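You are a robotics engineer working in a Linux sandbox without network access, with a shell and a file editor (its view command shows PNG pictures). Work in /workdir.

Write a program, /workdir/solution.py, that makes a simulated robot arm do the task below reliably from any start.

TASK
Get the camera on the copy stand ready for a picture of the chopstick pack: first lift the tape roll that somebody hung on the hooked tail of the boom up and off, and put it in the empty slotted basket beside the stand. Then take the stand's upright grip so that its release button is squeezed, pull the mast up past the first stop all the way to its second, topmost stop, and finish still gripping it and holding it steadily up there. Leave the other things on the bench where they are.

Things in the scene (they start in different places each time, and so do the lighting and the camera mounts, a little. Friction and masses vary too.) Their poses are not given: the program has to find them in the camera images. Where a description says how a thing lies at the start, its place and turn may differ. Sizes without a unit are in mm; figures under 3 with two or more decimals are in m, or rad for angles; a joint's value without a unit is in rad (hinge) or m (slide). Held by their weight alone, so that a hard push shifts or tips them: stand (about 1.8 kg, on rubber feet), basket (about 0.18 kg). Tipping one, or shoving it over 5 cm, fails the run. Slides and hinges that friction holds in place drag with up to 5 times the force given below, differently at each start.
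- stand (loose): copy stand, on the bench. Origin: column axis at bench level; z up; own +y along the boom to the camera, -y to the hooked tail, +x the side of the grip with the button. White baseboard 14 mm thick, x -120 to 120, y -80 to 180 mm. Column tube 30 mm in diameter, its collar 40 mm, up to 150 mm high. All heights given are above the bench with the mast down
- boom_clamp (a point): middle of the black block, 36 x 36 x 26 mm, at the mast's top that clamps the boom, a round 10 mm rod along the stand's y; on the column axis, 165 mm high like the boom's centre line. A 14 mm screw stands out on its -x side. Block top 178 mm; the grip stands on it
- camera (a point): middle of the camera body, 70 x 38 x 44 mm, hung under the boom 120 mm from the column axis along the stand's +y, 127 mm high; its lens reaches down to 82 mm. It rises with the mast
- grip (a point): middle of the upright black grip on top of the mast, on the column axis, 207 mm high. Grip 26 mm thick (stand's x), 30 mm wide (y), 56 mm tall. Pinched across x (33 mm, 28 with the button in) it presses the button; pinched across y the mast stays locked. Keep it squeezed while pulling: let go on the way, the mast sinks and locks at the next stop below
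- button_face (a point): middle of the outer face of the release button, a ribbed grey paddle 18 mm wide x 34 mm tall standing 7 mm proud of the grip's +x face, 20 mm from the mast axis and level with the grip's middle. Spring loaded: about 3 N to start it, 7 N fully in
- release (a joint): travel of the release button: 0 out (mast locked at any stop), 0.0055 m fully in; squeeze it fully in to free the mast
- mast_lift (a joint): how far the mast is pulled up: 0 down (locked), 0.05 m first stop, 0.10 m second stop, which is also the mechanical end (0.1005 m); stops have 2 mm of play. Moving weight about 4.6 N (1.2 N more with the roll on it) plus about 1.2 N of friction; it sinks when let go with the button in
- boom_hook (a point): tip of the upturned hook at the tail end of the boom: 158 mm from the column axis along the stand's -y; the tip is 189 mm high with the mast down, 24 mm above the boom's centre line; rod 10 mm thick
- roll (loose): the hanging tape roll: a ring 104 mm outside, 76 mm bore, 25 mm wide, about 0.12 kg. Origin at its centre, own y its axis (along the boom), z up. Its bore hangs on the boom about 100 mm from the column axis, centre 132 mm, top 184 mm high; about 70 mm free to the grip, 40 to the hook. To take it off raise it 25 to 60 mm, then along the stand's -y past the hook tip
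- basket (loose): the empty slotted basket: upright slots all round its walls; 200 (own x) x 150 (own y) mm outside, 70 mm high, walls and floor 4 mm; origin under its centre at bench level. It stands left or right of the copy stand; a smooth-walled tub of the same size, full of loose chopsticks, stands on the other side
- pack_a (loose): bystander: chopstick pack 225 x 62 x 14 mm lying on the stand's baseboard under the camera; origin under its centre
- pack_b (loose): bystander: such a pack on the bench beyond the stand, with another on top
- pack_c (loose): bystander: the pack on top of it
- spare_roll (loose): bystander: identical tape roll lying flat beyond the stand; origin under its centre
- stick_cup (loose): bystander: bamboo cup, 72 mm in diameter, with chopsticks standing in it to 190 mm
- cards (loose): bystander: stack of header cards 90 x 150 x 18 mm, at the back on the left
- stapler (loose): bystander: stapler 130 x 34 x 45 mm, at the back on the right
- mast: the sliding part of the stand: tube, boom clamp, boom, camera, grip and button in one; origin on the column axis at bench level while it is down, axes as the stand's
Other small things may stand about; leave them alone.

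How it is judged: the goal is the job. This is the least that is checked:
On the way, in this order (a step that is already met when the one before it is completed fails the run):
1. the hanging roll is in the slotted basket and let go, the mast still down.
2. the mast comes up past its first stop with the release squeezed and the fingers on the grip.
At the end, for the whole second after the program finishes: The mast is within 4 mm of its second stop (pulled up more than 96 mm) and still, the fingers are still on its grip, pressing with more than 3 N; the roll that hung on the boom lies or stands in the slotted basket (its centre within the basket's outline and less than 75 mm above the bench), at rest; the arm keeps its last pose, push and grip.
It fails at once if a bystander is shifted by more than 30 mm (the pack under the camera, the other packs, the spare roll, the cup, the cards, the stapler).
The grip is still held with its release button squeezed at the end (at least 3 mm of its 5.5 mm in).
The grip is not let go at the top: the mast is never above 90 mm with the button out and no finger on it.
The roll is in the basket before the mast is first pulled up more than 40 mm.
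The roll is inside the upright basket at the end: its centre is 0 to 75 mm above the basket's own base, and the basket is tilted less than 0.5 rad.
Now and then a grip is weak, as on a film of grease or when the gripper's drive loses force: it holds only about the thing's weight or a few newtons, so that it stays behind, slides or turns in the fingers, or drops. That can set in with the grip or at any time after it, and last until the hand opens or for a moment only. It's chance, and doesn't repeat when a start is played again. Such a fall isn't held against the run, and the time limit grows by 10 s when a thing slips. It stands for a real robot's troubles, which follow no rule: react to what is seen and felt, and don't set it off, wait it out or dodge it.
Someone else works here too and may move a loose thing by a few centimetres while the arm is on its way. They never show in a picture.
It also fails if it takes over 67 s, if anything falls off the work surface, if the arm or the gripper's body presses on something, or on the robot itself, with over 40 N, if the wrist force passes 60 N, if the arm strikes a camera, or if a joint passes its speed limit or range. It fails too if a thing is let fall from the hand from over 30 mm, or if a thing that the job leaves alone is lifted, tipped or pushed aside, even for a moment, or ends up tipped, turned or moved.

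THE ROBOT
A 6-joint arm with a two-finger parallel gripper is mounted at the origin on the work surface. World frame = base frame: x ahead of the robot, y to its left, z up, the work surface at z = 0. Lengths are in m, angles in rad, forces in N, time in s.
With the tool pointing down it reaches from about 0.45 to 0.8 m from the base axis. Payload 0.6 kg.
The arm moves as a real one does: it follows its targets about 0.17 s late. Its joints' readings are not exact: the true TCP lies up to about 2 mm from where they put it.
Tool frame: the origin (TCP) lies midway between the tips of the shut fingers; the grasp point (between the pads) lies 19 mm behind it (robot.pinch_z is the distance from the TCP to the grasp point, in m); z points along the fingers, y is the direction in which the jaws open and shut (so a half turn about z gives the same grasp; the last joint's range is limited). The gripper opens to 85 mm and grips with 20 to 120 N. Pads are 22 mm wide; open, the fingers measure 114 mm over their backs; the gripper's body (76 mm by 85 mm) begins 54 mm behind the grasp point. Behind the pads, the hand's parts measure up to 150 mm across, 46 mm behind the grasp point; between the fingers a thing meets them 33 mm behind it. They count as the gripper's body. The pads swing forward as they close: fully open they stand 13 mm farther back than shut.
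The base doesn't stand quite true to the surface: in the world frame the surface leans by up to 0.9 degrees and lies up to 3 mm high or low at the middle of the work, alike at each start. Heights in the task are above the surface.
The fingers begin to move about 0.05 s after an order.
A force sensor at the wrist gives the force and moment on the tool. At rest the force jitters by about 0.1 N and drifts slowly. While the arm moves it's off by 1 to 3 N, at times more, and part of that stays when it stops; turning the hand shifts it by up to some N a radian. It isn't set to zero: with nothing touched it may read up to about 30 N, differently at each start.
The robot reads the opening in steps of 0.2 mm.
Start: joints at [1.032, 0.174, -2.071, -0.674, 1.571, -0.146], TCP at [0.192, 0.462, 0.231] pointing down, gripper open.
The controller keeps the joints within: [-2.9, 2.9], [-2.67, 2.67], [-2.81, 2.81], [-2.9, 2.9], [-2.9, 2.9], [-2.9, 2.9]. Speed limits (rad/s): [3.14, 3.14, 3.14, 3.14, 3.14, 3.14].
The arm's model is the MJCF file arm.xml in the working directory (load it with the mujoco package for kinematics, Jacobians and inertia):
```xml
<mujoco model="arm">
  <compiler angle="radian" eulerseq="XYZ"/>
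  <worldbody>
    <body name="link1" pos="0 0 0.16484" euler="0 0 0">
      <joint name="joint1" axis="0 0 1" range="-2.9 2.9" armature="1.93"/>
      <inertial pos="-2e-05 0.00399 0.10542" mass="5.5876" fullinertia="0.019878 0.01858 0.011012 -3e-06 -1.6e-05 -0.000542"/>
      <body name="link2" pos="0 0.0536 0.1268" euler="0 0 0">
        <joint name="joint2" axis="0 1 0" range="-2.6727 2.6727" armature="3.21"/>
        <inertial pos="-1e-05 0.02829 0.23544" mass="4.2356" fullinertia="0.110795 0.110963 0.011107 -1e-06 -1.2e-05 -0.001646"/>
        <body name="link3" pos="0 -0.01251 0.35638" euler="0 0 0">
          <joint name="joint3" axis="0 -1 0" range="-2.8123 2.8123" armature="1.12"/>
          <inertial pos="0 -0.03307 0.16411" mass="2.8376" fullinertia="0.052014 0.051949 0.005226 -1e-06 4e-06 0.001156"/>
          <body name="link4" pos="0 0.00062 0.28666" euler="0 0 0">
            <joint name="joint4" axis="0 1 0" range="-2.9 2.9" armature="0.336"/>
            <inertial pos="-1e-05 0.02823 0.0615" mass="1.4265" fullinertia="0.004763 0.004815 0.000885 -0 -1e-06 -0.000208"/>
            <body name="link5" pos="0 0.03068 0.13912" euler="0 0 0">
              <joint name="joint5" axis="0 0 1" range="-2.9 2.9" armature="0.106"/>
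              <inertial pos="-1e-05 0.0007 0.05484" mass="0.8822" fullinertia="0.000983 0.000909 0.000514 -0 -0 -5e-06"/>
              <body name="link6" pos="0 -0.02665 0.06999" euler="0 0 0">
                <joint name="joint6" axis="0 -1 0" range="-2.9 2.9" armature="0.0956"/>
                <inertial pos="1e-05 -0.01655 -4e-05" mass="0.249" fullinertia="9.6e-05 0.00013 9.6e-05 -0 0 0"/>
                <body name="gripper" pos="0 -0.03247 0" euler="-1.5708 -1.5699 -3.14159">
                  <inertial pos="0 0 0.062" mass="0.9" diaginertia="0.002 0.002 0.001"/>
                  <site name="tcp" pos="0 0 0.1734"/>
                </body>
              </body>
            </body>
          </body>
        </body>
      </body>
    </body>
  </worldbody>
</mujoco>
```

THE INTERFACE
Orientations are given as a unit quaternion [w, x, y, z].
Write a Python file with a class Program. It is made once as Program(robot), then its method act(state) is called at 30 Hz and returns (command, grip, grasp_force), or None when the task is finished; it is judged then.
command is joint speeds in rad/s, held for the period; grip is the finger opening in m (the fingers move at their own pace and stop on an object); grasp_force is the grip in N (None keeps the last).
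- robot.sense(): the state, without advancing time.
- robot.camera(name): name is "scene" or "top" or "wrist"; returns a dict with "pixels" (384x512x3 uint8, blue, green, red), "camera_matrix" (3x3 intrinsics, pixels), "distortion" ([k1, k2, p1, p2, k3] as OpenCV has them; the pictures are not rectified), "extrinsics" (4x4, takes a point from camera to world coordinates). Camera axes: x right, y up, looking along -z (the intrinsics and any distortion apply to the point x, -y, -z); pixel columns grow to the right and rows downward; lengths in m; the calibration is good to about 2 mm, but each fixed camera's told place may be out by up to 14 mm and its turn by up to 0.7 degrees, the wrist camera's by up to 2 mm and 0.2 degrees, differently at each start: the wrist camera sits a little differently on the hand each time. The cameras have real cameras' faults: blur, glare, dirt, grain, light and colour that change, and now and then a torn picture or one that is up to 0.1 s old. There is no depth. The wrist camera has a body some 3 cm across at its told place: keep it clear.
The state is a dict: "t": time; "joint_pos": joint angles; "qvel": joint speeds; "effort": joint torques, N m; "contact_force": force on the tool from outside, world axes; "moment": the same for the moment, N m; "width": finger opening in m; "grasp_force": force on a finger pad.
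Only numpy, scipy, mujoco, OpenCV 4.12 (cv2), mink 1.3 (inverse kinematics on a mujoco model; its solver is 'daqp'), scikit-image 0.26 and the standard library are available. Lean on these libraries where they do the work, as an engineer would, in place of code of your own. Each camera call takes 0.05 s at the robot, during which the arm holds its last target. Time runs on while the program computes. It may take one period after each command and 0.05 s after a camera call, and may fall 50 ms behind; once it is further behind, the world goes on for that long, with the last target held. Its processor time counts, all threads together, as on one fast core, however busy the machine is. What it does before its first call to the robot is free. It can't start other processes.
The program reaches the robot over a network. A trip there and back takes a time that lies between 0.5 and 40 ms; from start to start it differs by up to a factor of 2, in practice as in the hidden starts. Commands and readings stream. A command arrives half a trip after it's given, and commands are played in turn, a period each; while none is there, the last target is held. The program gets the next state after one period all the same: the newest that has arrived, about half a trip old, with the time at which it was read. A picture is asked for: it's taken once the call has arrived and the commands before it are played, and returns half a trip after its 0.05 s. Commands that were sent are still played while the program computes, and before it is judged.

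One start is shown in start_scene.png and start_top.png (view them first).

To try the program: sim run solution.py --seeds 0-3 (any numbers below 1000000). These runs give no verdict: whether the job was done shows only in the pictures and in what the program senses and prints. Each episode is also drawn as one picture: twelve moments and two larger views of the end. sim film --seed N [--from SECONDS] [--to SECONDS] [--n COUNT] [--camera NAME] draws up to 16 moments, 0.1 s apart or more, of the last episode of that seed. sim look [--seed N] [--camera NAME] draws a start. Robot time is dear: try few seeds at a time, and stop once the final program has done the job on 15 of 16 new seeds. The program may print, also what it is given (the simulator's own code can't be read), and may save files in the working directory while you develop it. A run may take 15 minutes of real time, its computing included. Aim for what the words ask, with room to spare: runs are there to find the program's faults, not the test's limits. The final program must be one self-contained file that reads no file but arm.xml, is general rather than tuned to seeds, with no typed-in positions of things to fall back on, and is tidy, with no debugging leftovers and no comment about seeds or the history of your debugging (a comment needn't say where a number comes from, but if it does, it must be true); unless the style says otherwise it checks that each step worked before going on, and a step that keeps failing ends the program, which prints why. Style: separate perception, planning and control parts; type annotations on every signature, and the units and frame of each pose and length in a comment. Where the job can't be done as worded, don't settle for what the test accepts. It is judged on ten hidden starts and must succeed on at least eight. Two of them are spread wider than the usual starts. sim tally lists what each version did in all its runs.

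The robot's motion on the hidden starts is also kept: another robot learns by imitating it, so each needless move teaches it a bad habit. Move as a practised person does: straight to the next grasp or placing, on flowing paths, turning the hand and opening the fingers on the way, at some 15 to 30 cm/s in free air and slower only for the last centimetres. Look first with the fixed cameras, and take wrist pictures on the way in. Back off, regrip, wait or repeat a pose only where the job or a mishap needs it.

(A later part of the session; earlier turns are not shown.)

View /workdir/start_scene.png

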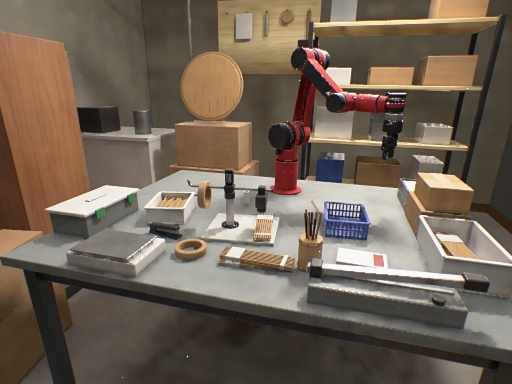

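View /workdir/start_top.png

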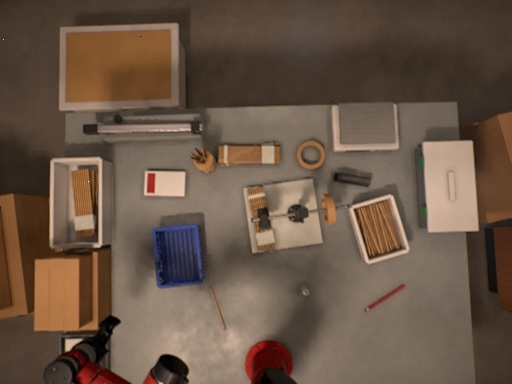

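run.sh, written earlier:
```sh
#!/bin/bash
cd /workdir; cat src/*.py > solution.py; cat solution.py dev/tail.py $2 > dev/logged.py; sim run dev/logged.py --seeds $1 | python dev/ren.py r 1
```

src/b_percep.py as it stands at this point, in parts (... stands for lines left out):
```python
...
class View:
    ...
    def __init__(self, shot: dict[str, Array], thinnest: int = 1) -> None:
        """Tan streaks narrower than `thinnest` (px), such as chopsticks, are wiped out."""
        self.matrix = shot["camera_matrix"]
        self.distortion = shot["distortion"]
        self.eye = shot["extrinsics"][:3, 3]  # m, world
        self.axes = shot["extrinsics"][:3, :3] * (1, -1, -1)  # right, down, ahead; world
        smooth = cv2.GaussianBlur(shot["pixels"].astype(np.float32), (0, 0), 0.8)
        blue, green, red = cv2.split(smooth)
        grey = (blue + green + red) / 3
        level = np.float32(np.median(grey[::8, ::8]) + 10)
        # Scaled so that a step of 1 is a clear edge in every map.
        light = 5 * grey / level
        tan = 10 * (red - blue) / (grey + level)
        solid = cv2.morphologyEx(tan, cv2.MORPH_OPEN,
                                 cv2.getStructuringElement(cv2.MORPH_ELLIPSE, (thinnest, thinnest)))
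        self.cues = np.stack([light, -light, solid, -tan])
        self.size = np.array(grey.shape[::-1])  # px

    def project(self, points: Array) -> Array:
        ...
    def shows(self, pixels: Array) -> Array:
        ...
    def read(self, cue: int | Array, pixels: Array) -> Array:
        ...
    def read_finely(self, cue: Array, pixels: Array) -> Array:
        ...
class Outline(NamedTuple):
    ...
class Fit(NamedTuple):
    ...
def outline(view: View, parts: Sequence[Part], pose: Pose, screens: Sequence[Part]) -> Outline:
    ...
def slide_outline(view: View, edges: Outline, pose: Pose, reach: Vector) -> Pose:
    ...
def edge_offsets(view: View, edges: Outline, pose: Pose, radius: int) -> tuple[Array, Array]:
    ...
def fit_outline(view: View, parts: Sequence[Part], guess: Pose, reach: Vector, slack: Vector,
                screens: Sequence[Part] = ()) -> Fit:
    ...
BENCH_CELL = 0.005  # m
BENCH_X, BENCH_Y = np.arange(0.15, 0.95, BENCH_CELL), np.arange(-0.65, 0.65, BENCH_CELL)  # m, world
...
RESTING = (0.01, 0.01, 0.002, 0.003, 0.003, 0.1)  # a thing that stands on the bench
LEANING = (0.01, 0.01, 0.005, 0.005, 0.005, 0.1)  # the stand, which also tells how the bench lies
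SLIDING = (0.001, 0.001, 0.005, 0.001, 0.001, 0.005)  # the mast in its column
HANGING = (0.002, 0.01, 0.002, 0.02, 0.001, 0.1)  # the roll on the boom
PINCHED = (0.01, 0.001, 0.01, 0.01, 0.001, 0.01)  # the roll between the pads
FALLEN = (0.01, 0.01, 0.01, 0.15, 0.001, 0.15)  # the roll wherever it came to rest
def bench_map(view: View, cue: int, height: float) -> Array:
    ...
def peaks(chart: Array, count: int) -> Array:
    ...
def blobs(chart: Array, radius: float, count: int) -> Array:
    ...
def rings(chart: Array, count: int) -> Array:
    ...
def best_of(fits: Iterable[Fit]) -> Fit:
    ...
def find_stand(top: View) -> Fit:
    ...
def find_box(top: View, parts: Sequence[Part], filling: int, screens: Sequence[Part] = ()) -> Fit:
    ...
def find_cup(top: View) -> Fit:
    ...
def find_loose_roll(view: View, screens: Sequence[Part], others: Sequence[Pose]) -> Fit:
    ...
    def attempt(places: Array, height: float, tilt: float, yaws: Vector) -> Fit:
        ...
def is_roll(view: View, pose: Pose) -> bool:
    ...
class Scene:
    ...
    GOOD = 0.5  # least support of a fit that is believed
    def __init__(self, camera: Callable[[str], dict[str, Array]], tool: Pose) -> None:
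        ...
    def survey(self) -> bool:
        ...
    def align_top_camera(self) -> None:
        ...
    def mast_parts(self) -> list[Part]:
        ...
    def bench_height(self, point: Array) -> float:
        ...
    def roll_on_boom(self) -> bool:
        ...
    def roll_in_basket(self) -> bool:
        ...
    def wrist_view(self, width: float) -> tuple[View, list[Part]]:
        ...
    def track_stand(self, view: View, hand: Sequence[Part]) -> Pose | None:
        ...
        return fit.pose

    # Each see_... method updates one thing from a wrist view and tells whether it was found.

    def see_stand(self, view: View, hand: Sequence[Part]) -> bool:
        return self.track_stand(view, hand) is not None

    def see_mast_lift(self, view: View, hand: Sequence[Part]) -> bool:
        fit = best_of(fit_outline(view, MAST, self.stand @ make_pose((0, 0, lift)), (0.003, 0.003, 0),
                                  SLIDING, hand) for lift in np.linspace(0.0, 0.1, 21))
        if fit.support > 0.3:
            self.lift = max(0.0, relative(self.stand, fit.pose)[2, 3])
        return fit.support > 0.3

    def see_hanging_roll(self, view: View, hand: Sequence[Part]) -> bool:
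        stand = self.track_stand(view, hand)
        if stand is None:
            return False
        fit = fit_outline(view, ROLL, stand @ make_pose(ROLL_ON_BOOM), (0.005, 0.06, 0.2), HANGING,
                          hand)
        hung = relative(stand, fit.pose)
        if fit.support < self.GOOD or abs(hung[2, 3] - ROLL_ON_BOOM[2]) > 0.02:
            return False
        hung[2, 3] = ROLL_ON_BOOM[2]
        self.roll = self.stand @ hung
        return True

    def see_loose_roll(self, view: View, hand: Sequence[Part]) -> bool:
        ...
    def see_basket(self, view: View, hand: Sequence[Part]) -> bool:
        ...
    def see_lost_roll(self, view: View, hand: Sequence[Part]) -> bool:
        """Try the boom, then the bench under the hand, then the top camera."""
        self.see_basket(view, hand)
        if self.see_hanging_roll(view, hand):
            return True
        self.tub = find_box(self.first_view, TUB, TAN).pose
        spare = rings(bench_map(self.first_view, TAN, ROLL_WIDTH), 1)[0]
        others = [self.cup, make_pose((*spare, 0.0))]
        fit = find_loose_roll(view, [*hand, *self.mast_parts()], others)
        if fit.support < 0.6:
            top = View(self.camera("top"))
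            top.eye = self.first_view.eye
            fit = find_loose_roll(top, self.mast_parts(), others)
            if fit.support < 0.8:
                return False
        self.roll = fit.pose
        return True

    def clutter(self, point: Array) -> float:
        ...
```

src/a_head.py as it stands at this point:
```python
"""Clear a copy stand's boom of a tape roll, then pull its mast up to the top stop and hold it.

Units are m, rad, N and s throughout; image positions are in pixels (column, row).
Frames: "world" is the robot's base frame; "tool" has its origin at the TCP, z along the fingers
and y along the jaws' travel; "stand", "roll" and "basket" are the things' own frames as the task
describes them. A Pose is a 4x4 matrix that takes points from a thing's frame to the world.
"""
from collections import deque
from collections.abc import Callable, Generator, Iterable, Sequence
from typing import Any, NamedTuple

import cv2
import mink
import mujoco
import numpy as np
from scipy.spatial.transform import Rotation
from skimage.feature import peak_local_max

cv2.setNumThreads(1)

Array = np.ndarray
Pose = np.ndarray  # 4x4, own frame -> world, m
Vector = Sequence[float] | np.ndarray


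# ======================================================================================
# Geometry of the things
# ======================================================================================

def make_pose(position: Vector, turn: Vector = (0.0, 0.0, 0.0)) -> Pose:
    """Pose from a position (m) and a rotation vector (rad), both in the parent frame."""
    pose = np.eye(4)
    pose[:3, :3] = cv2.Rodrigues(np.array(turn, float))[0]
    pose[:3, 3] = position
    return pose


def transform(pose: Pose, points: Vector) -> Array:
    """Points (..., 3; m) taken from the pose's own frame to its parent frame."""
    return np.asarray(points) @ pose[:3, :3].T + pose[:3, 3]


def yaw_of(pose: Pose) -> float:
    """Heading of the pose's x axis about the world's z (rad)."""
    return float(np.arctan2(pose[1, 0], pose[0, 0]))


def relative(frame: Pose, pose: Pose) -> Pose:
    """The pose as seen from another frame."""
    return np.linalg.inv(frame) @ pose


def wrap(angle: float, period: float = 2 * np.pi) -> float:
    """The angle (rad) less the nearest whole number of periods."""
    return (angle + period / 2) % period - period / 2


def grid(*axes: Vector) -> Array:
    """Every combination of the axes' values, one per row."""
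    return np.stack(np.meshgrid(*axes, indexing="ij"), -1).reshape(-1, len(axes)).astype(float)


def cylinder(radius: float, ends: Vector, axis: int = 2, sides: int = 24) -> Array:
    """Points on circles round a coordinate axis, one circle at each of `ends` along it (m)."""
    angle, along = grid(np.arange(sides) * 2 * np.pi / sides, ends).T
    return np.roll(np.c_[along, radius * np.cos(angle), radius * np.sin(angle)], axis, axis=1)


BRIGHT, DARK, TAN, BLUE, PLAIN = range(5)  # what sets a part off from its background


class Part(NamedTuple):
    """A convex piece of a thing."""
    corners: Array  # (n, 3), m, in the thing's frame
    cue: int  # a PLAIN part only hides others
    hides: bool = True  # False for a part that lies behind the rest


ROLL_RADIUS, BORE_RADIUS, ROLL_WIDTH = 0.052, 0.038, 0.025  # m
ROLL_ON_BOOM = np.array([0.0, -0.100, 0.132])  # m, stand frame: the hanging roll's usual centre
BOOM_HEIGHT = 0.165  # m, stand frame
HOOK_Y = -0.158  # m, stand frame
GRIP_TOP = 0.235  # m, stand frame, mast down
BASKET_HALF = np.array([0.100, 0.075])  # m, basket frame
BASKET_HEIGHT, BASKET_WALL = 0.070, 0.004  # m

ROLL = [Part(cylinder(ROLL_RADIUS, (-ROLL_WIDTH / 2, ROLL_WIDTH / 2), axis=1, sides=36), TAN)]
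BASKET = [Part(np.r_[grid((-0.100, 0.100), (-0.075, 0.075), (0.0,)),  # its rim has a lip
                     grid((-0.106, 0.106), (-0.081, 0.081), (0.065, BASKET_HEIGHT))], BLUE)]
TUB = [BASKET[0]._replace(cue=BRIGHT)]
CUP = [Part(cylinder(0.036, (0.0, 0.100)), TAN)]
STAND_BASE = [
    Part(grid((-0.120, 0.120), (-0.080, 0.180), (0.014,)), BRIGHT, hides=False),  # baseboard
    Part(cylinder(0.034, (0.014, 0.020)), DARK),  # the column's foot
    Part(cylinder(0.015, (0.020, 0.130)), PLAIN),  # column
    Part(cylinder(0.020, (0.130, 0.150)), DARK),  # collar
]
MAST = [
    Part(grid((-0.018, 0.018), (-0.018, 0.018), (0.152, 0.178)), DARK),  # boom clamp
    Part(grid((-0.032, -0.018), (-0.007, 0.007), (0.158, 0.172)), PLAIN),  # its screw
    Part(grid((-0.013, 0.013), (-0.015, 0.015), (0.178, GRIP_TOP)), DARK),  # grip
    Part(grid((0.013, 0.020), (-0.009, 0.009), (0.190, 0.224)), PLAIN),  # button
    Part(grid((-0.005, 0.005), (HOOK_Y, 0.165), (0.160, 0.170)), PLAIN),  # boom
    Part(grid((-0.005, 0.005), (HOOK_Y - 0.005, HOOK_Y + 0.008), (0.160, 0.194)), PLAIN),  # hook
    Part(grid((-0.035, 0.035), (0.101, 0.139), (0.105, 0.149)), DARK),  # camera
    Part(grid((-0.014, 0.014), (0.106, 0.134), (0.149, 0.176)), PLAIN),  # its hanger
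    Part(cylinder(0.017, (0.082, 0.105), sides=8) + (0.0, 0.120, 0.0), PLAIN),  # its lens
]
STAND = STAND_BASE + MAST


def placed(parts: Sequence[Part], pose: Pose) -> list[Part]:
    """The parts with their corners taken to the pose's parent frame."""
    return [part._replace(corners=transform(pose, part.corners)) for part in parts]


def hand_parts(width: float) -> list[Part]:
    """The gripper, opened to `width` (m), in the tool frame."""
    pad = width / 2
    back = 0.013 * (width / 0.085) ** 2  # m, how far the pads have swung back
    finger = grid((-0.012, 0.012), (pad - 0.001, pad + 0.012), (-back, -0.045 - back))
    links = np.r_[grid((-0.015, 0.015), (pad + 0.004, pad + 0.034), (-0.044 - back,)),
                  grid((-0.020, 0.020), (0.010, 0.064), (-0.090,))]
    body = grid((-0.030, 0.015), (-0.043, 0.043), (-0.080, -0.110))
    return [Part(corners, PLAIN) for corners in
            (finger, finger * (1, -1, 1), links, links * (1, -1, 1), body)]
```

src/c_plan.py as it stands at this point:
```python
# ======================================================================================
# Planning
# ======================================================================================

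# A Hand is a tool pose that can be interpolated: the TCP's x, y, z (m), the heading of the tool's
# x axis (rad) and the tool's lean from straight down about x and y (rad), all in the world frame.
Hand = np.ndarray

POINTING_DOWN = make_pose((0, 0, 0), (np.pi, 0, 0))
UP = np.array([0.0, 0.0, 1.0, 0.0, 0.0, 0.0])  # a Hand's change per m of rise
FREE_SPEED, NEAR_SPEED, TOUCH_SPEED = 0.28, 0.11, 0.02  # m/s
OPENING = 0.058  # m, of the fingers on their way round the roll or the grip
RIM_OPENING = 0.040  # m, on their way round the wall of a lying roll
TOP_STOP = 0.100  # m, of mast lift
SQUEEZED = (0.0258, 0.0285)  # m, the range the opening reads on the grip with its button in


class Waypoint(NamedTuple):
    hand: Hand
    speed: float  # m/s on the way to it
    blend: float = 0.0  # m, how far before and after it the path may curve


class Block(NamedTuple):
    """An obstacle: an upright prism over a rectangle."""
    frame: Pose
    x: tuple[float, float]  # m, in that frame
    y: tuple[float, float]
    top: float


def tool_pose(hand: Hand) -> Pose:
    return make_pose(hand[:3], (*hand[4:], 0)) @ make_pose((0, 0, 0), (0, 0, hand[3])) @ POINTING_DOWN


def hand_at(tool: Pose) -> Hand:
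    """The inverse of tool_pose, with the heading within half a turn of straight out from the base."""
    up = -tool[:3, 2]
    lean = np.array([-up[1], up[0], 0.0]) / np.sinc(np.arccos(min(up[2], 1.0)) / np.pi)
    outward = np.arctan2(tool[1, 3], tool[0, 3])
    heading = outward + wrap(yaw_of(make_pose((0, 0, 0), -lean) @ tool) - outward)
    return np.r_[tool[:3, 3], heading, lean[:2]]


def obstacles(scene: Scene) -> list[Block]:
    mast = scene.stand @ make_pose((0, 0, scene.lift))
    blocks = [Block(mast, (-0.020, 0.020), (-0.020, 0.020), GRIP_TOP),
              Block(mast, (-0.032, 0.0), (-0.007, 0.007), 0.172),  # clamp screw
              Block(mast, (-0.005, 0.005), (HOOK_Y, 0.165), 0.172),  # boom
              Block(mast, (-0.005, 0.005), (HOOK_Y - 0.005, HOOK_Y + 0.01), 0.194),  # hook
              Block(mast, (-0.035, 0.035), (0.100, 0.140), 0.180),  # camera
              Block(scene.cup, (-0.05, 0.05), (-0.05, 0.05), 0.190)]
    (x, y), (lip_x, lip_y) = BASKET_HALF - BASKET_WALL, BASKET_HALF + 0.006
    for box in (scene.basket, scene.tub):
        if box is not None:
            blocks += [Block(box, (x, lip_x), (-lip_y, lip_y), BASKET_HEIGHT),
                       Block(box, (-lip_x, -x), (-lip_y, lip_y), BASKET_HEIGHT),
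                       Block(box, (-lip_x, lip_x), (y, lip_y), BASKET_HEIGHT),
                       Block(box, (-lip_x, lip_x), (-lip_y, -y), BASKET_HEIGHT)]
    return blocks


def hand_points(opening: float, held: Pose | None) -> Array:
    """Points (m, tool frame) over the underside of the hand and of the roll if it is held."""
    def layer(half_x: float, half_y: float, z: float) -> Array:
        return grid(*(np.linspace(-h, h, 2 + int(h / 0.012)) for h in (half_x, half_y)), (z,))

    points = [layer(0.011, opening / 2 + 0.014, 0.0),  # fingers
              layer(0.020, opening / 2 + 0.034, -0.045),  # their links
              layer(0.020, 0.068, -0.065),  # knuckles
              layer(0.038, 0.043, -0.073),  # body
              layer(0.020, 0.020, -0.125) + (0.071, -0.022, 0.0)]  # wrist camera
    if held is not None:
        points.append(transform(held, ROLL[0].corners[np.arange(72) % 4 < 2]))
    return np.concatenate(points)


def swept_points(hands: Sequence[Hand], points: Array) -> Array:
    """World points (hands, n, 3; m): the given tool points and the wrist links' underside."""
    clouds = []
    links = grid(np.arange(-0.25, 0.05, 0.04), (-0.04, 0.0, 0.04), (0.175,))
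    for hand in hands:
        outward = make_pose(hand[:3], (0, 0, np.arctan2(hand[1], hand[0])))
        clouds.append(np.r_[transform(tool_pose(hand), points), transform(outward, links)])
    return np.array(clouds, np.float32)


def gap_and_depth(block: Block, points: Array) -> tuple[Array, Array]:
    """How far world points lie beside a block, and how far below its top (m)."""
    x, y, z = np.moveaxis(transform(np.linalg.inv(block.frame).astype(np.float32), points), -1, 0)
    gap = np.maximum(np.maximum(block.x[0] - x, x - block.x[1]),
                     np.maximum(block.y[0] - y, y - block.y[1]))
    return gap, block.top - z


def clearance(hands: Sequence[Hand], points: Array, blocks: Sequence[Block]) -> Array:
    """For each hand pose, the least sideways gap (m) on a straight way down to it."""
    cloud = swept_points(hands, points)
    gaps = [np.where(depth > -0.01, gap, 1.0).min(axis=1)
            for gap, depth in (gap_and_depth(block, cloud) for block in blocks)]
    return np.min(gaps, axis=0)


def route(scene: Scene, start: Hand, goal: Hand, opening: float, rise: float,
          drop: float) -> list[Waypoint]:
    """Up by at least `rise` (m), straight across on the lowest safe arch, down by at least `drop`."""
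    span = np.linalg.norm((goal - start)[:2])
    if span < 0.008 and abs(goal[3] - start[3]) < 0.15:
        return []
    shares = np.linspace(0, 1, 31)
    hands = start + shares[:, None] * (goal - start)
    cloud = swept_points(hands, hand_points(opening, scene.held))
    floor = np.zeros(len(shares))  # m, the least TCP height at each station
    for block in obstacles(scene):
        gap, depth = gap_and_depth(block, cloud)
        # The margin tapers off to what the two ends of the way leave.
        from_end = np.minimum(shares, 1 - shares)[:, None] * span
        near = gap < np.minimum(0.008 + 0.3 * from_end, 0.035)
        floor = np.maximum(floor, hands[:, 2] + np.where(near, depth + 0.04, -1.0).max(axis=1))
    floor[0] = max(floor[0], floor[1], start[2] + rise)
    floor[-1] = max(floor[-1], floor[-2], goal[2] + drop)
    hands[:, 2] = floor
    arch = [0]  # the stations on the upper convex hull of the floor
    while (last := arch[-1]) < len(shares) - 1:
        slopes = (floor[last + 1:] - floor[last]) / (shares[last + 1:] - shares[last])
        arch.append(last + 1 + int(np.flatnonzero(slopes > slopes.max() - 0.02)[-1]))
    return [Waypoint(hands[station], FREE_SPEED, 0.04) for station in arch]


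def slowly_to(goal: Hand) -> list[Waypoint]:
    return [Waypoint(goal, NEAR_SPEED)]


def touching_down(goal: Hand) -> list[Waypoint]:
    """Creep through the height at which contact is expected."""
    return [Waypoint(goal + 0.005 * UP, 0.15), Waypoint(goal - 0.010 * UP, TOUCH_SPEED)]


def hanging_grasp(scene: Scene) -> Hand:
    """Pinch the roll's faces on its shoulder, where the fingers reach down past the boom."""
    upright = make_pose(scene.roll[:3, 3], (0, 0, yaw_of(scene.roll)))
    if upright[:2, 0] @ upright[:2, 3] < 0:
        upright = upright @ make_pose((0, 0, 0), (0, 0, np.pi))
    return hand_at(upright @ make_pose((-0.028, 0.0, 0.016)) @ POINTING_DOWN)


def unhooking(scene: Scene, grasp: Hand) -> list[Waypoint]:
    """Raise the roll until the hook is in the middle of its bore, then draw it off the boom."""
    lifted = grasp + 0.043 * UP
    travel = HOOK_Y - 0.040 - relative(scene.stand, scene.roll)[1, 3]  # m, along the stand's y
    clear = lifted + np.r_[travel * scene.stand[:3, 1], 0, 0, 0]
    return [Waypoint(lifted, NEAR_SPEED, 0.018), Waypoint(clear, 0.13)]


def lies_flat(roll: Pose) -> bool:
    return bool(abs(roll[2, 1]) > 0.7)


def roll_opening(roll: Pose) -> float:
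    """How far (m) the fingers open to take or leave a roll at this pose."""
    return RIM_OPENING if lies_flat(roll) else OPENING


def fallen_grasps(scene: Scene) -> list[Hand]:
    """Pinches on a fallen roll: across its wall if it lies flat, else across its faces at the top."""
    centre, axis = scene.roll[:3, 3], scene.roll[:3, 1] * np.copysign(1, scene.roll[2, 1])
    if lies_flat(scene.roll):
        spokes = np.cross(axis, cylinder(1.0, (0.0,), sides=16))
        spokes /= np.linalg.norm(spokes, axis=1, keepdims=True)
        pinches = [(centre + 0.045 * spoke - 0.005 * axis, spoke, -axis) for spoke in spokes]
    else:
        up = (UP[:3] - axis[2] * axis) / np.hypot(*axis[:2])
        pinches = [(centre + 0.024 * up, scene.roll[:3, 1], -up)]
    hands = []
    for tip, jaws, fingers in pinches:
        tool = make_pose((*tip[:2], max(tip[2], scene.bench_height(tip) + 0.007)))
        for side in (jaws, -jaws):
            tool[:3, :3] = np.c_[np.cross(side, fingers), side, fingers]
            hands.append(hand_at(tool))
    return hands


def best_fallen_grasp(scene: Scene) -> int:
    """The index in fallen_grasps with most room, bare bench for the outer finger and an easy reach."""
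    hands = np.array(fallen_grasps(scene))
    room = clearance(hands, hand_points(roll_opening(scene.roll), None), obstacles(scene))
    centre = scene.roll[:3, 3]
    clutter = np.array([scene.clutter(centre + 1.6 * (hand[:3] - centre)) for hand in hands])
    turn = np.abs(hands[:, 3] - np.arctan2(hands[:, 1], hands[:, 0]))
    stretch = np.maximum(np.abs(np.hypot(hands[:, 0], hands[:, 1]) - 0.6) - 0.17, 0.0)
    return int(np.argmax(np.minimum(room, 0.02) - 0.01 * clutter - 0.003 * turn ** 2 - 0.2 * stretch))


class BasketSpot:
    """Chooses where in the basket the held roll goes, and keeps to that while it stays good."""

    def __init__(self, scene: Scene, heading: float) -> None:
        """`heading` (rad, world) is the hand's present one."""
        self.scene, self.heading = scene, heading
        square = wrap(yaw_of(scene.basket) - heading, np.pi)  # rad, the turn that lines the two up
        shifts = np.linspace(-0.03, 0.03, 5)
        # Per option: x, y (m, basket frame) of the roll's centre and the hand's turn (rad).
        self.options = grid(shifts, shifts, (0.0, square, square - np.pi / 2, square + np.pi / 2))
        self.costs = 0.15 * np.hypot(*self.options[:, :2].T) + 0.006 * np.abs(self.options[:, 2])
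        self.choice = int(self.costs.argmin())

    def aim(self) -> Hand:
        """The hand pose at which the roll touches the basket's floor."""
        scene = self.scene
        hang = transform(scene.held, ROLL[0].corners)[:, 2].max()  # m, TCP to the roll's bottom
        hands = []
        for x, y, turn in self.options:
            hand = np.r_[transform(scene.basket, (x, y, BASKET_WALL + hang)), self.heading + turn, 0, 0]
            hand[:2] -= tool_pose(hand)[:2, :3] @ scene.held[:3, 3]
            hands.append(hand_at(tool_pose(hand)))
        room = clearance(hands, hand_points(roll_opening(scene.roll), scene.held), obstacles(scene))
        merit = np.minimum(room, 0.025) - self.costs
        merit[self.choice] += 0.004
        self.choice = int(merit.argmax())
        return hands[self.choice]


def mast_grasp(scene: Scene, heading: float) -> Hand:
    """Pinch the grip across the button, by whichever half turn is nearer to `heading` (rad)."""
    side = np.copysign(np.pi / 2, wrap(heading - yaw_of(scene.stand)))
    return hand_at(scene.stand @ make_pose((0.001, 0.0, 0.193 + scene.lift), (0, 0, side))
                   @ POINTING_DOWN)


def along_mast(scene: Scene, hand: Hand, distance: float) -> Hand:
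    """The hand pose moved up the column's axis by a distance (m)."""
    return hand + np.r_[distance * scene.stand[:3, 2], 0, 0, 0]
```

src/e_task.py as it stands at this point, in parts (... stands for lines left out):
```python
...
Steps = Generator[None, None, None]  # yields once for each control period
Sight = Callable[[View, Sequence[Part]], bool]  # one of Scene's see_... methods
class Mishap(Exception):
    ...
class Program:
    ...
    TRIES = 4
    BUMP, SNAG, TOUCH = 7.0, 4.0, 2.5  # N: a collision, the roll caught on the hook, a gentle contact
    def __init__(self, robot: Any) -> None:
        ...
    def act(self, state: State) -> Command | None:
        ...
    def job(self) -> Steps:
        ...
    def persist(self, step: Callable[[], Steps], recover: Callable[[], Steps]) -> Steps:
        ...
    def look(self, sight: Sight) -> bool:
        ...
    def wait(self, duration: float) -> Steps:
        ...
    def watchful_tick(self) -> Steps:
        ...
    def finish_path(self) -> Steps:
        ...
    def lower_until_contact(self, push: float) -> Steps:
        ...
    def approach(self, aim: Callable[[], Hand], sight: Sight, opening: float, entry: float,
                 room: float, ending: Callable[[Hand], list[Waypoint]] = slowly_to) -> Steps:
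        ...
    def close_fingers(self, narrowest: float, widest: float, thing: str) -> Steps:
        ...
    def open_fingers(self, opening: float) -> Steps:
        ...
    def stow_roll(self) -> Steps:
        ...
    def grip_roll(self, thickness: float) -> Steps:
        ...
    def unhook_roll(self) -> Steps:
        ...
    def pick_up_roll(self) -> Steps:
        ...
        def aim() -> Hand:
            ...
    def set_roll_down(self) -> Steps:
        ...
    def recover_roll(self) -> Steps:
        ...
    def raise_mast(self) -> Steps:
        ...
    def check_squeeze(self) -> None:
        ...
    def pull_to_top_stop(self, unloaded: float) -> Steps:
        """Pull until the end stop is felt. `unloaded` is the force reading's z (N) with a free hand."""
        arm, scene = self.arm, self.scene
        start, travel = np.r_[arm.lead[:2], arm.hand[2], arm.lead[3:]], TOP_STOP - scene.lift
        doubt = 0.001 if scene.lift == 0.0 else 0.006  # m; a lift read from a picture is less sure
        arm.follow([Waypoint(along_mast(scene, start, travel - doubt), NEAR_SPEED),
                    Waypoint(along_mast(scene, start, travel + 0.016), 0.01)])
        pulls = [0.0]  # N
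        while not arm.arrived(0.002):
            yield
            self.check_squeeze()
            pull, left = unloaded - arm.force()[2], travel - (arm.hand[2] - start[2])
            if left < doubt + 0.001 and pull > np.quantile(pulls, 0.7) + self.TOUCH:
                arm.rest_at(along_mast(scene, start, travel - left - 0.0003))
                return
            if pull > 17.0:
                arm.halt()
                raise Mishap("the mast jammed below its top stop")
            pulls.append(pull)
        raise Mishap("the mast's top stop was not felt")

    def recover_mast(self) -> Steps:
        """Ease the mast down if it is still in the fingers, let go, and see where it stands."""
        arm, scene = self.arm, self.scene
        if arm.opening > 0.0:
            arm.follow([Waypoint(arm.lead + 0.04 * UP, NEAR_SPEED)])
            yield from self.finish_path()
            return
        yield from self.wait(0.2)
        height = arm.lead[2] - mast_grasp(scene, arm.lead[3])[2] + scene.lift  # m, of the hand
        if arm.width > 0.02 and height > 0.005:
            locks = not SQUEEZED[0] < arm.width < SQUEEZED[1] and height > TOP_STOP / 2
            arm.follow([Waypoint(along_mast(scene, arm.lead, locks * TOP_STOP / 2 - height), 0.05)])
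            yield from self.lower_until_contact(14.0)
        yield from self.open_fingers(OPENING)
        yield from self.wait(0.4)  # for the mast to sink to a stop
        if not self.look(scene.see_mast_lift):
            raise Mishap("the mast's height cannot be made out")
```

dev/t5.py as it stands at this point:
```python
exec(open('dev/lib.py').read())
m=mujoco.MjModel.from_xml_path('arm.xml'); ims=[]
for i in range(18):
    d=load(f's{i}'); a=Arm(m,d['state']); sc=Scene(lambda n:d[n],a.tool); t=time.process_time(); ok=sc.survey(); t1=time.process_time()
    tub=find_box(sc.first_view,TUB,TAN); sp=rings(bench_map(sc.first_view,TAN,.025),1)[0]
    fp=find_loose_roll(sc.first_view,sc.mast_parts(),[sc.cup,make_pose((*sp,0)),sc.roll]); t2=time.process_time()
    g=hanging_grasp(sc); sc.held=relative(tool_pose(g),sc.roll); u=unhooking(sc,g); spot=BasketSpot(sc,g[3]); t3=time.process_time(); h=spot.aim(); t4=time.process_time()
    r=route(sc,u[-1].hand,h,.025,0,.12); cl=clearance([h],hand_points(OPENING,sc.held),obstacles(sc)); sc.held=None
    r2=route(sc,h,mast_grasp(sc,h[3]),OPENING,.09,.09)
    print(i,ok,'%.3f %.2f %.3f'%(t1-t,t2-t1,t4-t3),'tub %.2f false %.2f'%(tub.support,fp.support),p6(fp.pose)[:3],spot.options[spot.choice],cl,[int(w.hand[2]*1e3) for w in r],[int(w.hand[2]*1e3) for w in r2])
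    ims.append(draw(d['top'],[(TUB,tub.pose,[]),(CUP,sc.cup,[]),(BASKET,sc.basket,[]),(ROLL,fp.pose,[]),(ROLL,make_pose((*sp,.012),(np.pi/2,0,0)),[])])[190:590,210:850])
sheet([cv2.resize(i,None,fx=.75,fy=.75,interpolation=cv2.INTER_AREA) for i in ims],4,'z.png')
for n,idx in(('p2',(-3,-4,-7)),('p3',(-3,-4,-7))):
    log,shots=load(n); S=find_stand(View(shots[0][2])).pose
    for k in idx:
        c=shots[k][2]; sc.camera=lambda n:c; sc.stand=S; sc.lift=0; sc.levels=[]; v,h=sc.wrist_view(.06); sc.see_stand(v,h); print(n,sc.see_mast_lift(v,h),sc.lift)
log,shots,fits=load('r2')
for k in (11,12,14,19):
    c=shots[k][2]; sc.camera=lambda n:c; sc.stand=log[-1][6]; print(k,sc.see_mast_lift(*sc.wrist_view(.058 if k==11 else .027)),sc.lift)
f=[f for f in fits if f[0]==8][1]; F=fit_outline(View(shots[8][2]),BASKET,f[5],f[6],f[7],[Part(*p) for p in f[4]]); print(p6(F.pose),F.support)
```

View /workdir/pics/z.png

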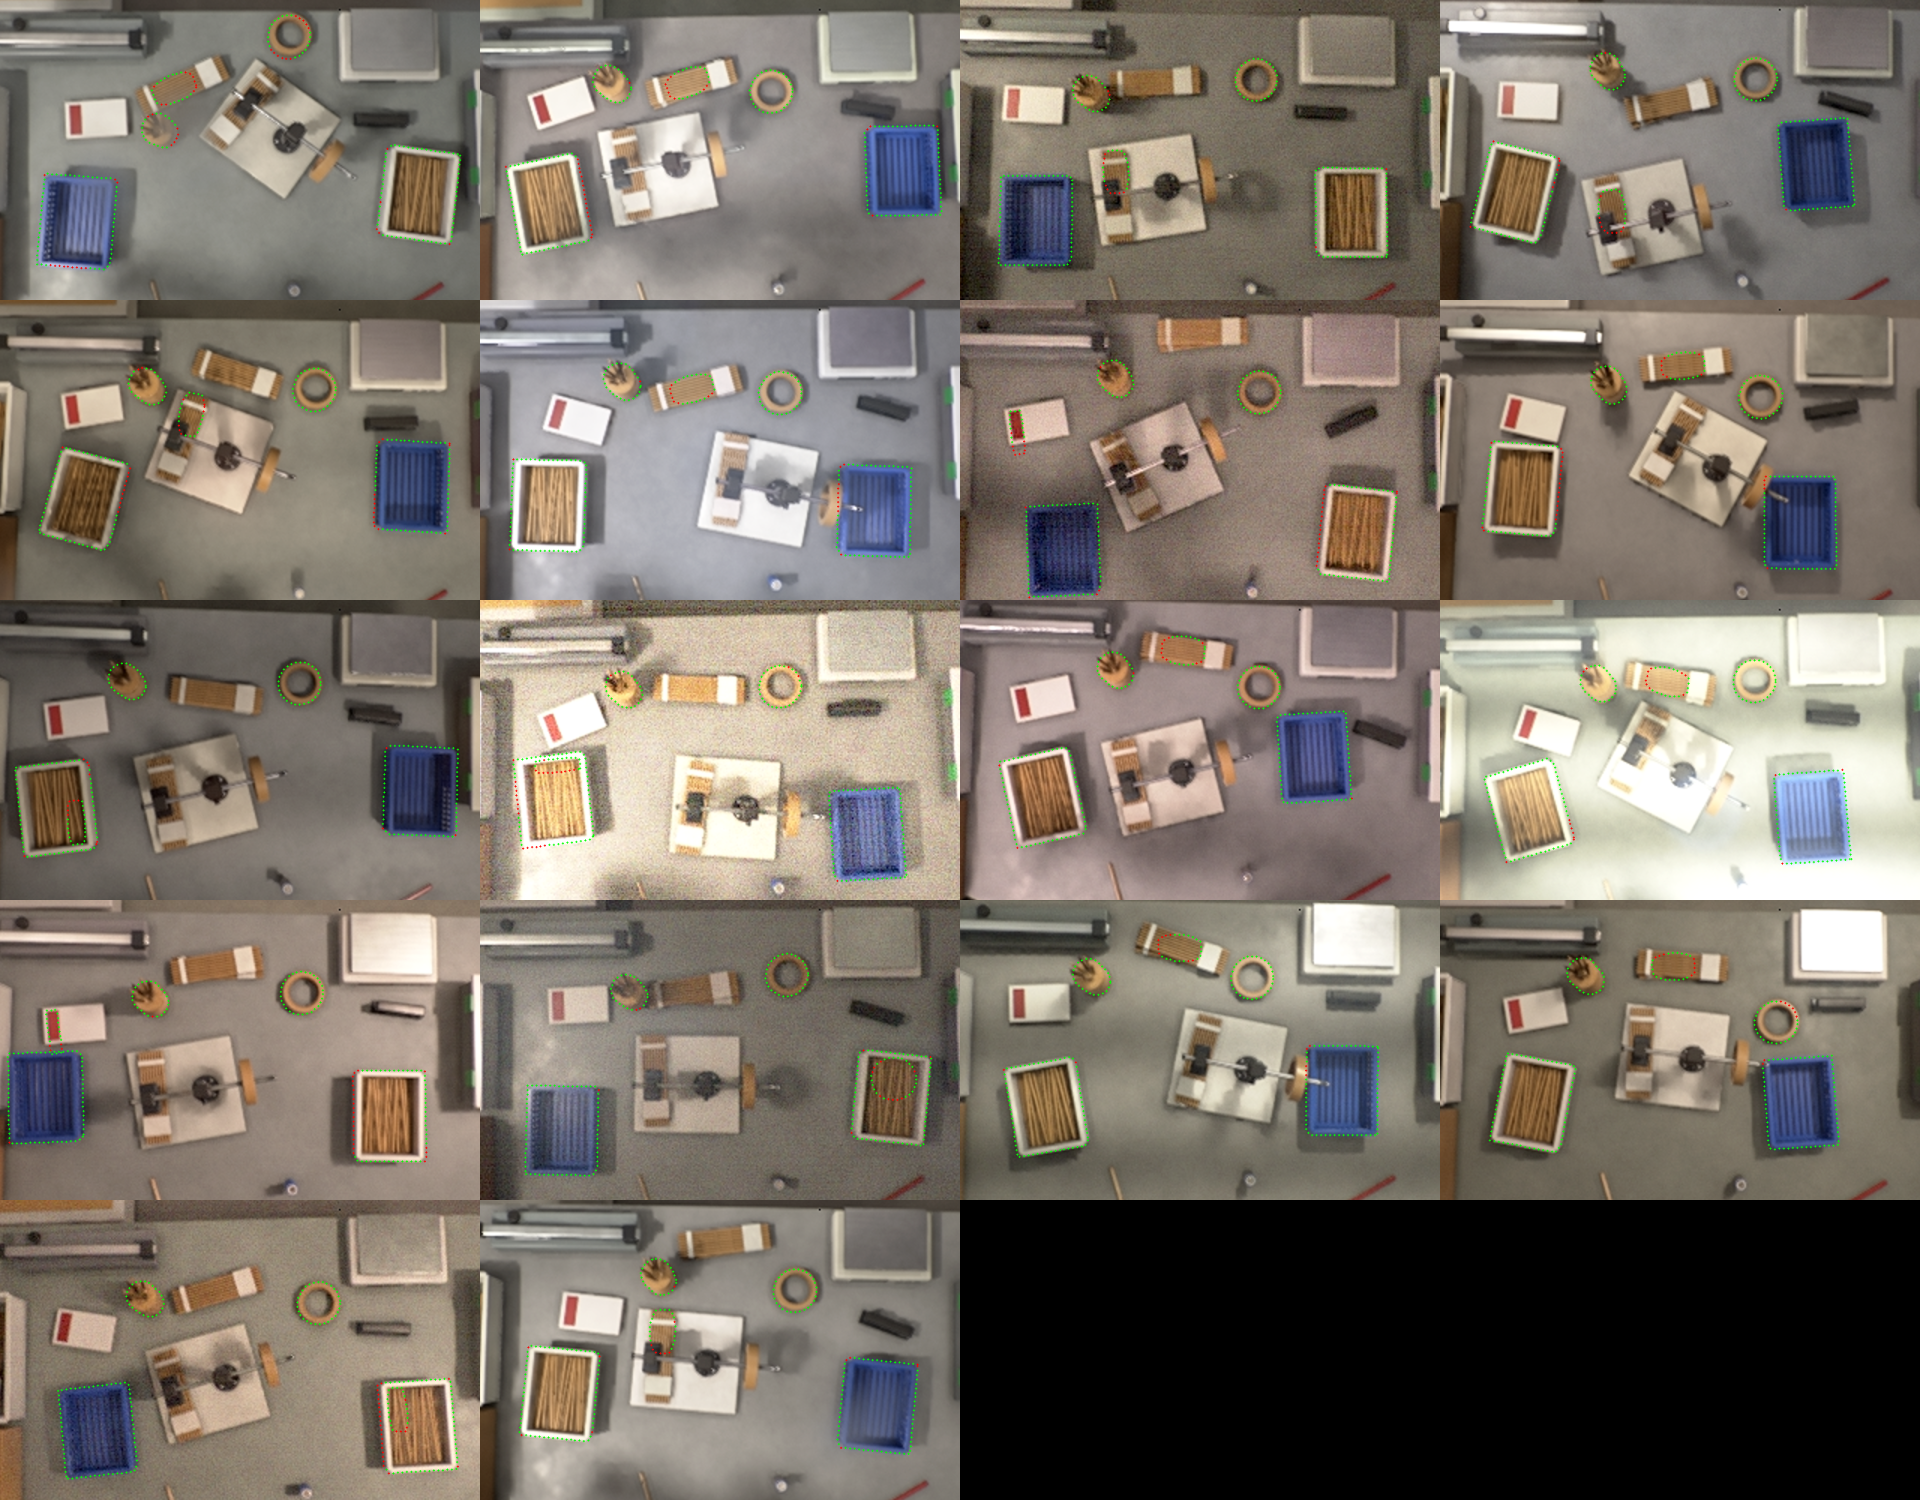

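```bash
cd /workdir; python - <<'E'
s=open('src/b_percep.py').read()
s=s.replace('''        solid = cv2.morphologyEx(tan, cv2.MORPH_OPEN,
                                 cv2.getStructuringElement(cv2.MORPH_ELLIPSE, (thinnest, thinnest)))
        self.cues = np.stack([light, -light, solid, -tan])''','''        warmth -= np.median(warmth[::8, ::8])
        too_red = np.maximum(red - green - 2.5 * np.maximum(green - blue, 0) - 0.25 * level, 0)
        tan = cv2.morphologyEx(np.maximum(warmth - 20 * too_red / (grey + level), -0.5), cv2.MORPH_OPEN,
                               cv2.getStructuringElement(cv2.MORPH_ELLIPSE, (thinnest, thinnest)))
        self.cues = np.stack([light, -light, tan, np.clip(-warmth, 0.3, 1.8)])''').replace("tan = 10 * (red - blue)","warmth = 10 * (red - blue)")
s=s.replace('''            top.eye = self.first_view.eye
''','''            top.eye = self.first_view.eye
            top.cues[TAN] -= np.maximum(self.first_view.cues[TAN], 0.0)  # keep only what is new
''')
a=s.index("    def see_mast_lift"); b=s.index("    def see_hanging_roll")
s=s[:a]+'''    def see_mast_lift(self, view: View, hand: Sequence[Part]) -> bool:
        """Tell which stop the released mast rests on, by the wrist and scene cameras together."""
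        side = View(self.camera("scene"))
        base = fit_outline(side, STAND_BASE, self.stand, (0.06, 0.03, 0.0), RESTING).pose
        side.eye = side.eye + (self.stand - base)[:3, 3]
        stops = (0.0, FIRST_STOP, TOP_STOP)
        supports = [sum(fit_outline(picture, MAST, self.stand @ make_pose((0, 0, lift)),
                                    (0.003, 0.003, 0.0), SLIDING, screens).support
                        for picture, screens in ((view, hand), (side, ()))) / 2 for lift in stops]
        print(np.round(supports,2))
        self.lift = stops[int(np.argmax(supports))]
        return max(supports) > 0.25

'''+s[b:]
open('src/b_percep.py','w').write(s)
s=open('src/a_head.py').read().replace("BASKET_HALF =","FIRST_STOP, TOP_STOP = 0.050, 0.100  # m of mast lift\nBASKET_HALF ="); open('src/a_head.py','w').write(s)
s=open('src/c_plan.py').read().replace("TOP_STOP = 0.100  # m, of mast lift\n","")
s=s.replace("def lies_flat",'''def vantages(hand: Hand) -> list[Hand]:
    """Where to look for a dropped roll from: overhead, then to either side, out of the top view."""
    reach, bearing = np.clip(np.hypot(*hand[:2]), 0.45, 0.7), np.arctan2(hand[1], hand[0])
    inward = -np.copysign(0.5, bearing)
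    return [np.array([reach * np.cos(angle), reach * np.sin(angle), 0.32, angle, 0.0, 0.0])
            for angle in (bearing, bearing + inward, bearing - inward)]


def lies_flat''')
open('src/c_plan.py','w').write(s)
s=open('src/e_task.py').read()
s=s.replace("        doubt = 0.001 if scene.lift == 0.0 else 0.006  # m; a lift read from a picture is less sure\n","").replace("travel - doubt","travel - 0.001").replace("doubt + 0.001","0.002").replace("TOP_STOP / 2","FIRST_STOP")
open('src/e_task.py','w').write(s)
s=open('dev/t5.py').read()
s=s.replace("c=shots[k][2]; sc.camera=lambda n:c; sc.stand=S","c=shots[k][2]; sc.camera=lambda n:c if n=='wrist' else shots[-1][2]; sc.stand=S").replace("sc.camera=lambda n:c; sc.stand=log","sc.camera=lambda n:c if n=='wrist' else shots[13 if k<13 else 15][2]; sc.stand=log").replace("-7)","-6)")
open('dev/t5.py','w').write(s)
E
OMP_NUM_THREADS=1 python dev/t5.py | cut -c1-90; dev/run.sh 4-7
```

```text
0 True 0.064 0.43 0.010 tub 0.93 false 0.68 [750.8 146.3  53.7] [0.    0.    0.575] [0.028
1 True 0.061 0.43 0.010 tub 0.72 false 0.81 [594.9 240.1  52.5] [0. 0. 0.] [0.0215] [189, 
2 True 0.061 0.43 0.010 tub 0.97 false 0.88 [551.  195.6  52. ] [0. 0. 0.] [0.0223] [302, 
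3 True 0.060 0.43 0.010 tub 0.89 false 0.94 [423.6 170.9  52.2] [0. 0. 0.] [0.0228] [190, 
4 True 0.057 0.43 0.010 tub 0.83 false 0.81 [680.9 131.8  51.8] [0.     0.     0.2959] [0.
5 True 0.065 0.45 0.010 tub 0.97 false 0.72 [732.1  56.8  52.8] [-0.015   0.      0.1277] 
6 True 0.063 0.21 0.010 tub 0.71 false 0.86 [585.1 178.6  51.6] [ 0.      0.     -0.3586] 
7 True 0.058 0.43 0.010 tub 0.72 false 0.68 [797.4  13.5  52.6] [0. 0. 0.] [0.0151] [189, 
8 True 0.060 0.43 0.010 tub 0.90 false 0.86 [520.6 161.7  51. ] [ 0.      0.     -0.2805] 
9 True 0.057 0.42 0.010 tub 0.77 false 0.73 [586.1 398.4  52.4] [0. 0. 0.] [0.0234] [190, 
10 True 0.059 0.21 0.010 tub 0.97 false 0.88 [538.1 165.6  51.4] [0. 0. 0.] [0.0215] [189,
11 True 0.062 0.44 0.010 tub 0.91 false 0.73 [639.2  81.8  52.3] [0.     0.     0.5314] [0
12 True 0.061 0.43 0.010 tub 0.65 false 0.80 [540.  210.5  54. ] [0. 0. 0.] [0.0238] [300,
13 True 0.060 0.44 0.010 tub 0.96 false 0.72 [ 525.1 -415.3   36. ] [0. 0. 0.] [0.028] [30
14 True 0.062 0.45 0.010 tub 0.97 false 0.66 [454.  411.4  50.6] [-0.015  0.     0.   ] [0
15 True 0.062 0.45 0.011 tub 1.00 false 0.72 [790.   39.   54.5] [0. 0. 0.] [0.0214] [190,
16 True 0.065 0.47 0.011 tub 0.68 false 0.81 [ 447.8 -370.2   54.1] [0. 0. 0.] [0.0221] [3
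17 True 0.066 0.46 0.011 tub 0.93 false 0.83 [611.9 164.1  51.6] [0. 0. 0.] [0.0272] [189,
[0.7  0.31 0.38]
p2 True 0.0
[0.69 0.28 0.37]
p2 True 0.0
[0.7  0.26 0.36]
p2 True 0.0
[0.75 0.17 0.3 ]
p3 True 0.0
[0.74 0.1  0.28]
p3 True 0.0
[0.75 0.16 0.19]
p3 True 0.0
[0.78 0.39 0.19]
11 True 0.0
[0.76 0.46 0.03]
12 True 0.0
[0.07 0.32 0.59]
14 True 0.1
[0.1  0.31 0.61]
19 True 0.1
[428.7 369.5   1.1  -0.1  -0.1   1. ] 0.9629629850387573
seed 4: ran (14.85 s)
  peaks (forces smoothed over 0.04 s; joint_speed as a share of its limit): {'wrist_N': 15.4, 'joint_speed': 0.4}
  printed:
    numpy/_core/fromnumeric.py:3860: RuntimeWarning: Mean of empty slice.
      return _methods._mean(a, axis=axis, dtype=dtype,
    numpy/_core/_methods.py:144: RuntimeWarning: invalid value encountered in scalar divide
      ret = ret.dtype.type(ret / rcount)
    Done: the roll is in the basket and the mast is held at its top stop.
seed 5: ran (14.0 s)
  peaks (forces smoothed over 0.04 s; joint_speed as a share of its limit): {'wrist_N': 20.2, 'joint_speed': 0.32}
  printed:
    numpy/_core/fromnumeric.py:3860: RuntimeWarning: Mean of empty slice.
      return _methods._mean(a, axis=axis, dtype=dtype,
    numpy/_core/_methods.py:144: RuntimeWarning: invalid value encountered in scalar divide
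      ret = ret.dtype.type(ret / rcount)
    Done: the roll is in the basket and the mast is held at its top stop.
seed 6: ran (16.38 s)
  peaks (forces smoothed over 0.04 s; joint_speed as a share of its limit): {'wrist_N': 12.82, 'joint_speed': 0.34}
  printed:
    numpy/_core/fromnumeric.py:3860: RuntimeWarning: Mean of empty slice.
      return _methods._mean(a, axis=axis, dtype=dtype,
    numpy/_core/_methods.py:144: RuntimeWarning: invalid value encountered in scalar divide
      ret = ret.dtype.type(ret / rcount)
    Done: the roll is in the basket and the mast is held at its top stop.
seed 7: ran (13.69 s)
  peaks (forces smoothed over 0.04 s; joint_speed as a share of its limit): {'wrist_N': 14.64, 'joint_speed': 0.35}
  printed:
    numpy/_core/fromnumeric.py:3860: RuntimeWarning: Mean of empty slice.
      return _methods._mean(a, axis=axis, dtype=dtype,
    numpy/_core/_methods.py:144: RuntimeWarning: invalid value encountered in scalar divide
      ret = ret.dtype.type(ret / rcount)
    Done: the roll is in the basket and the mast is held at its top stop.
seed 4 drawn, picture: /workdir/pics/film_25_4.png
seed 5 drawn, picture: /workdir/pics/film_25_5.png
seed 6 drawn, picture: /workdir/pics/film_25_6.png
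seed 7 drawn, picture: /workdir/pics/film_25_7.png
4 run
```

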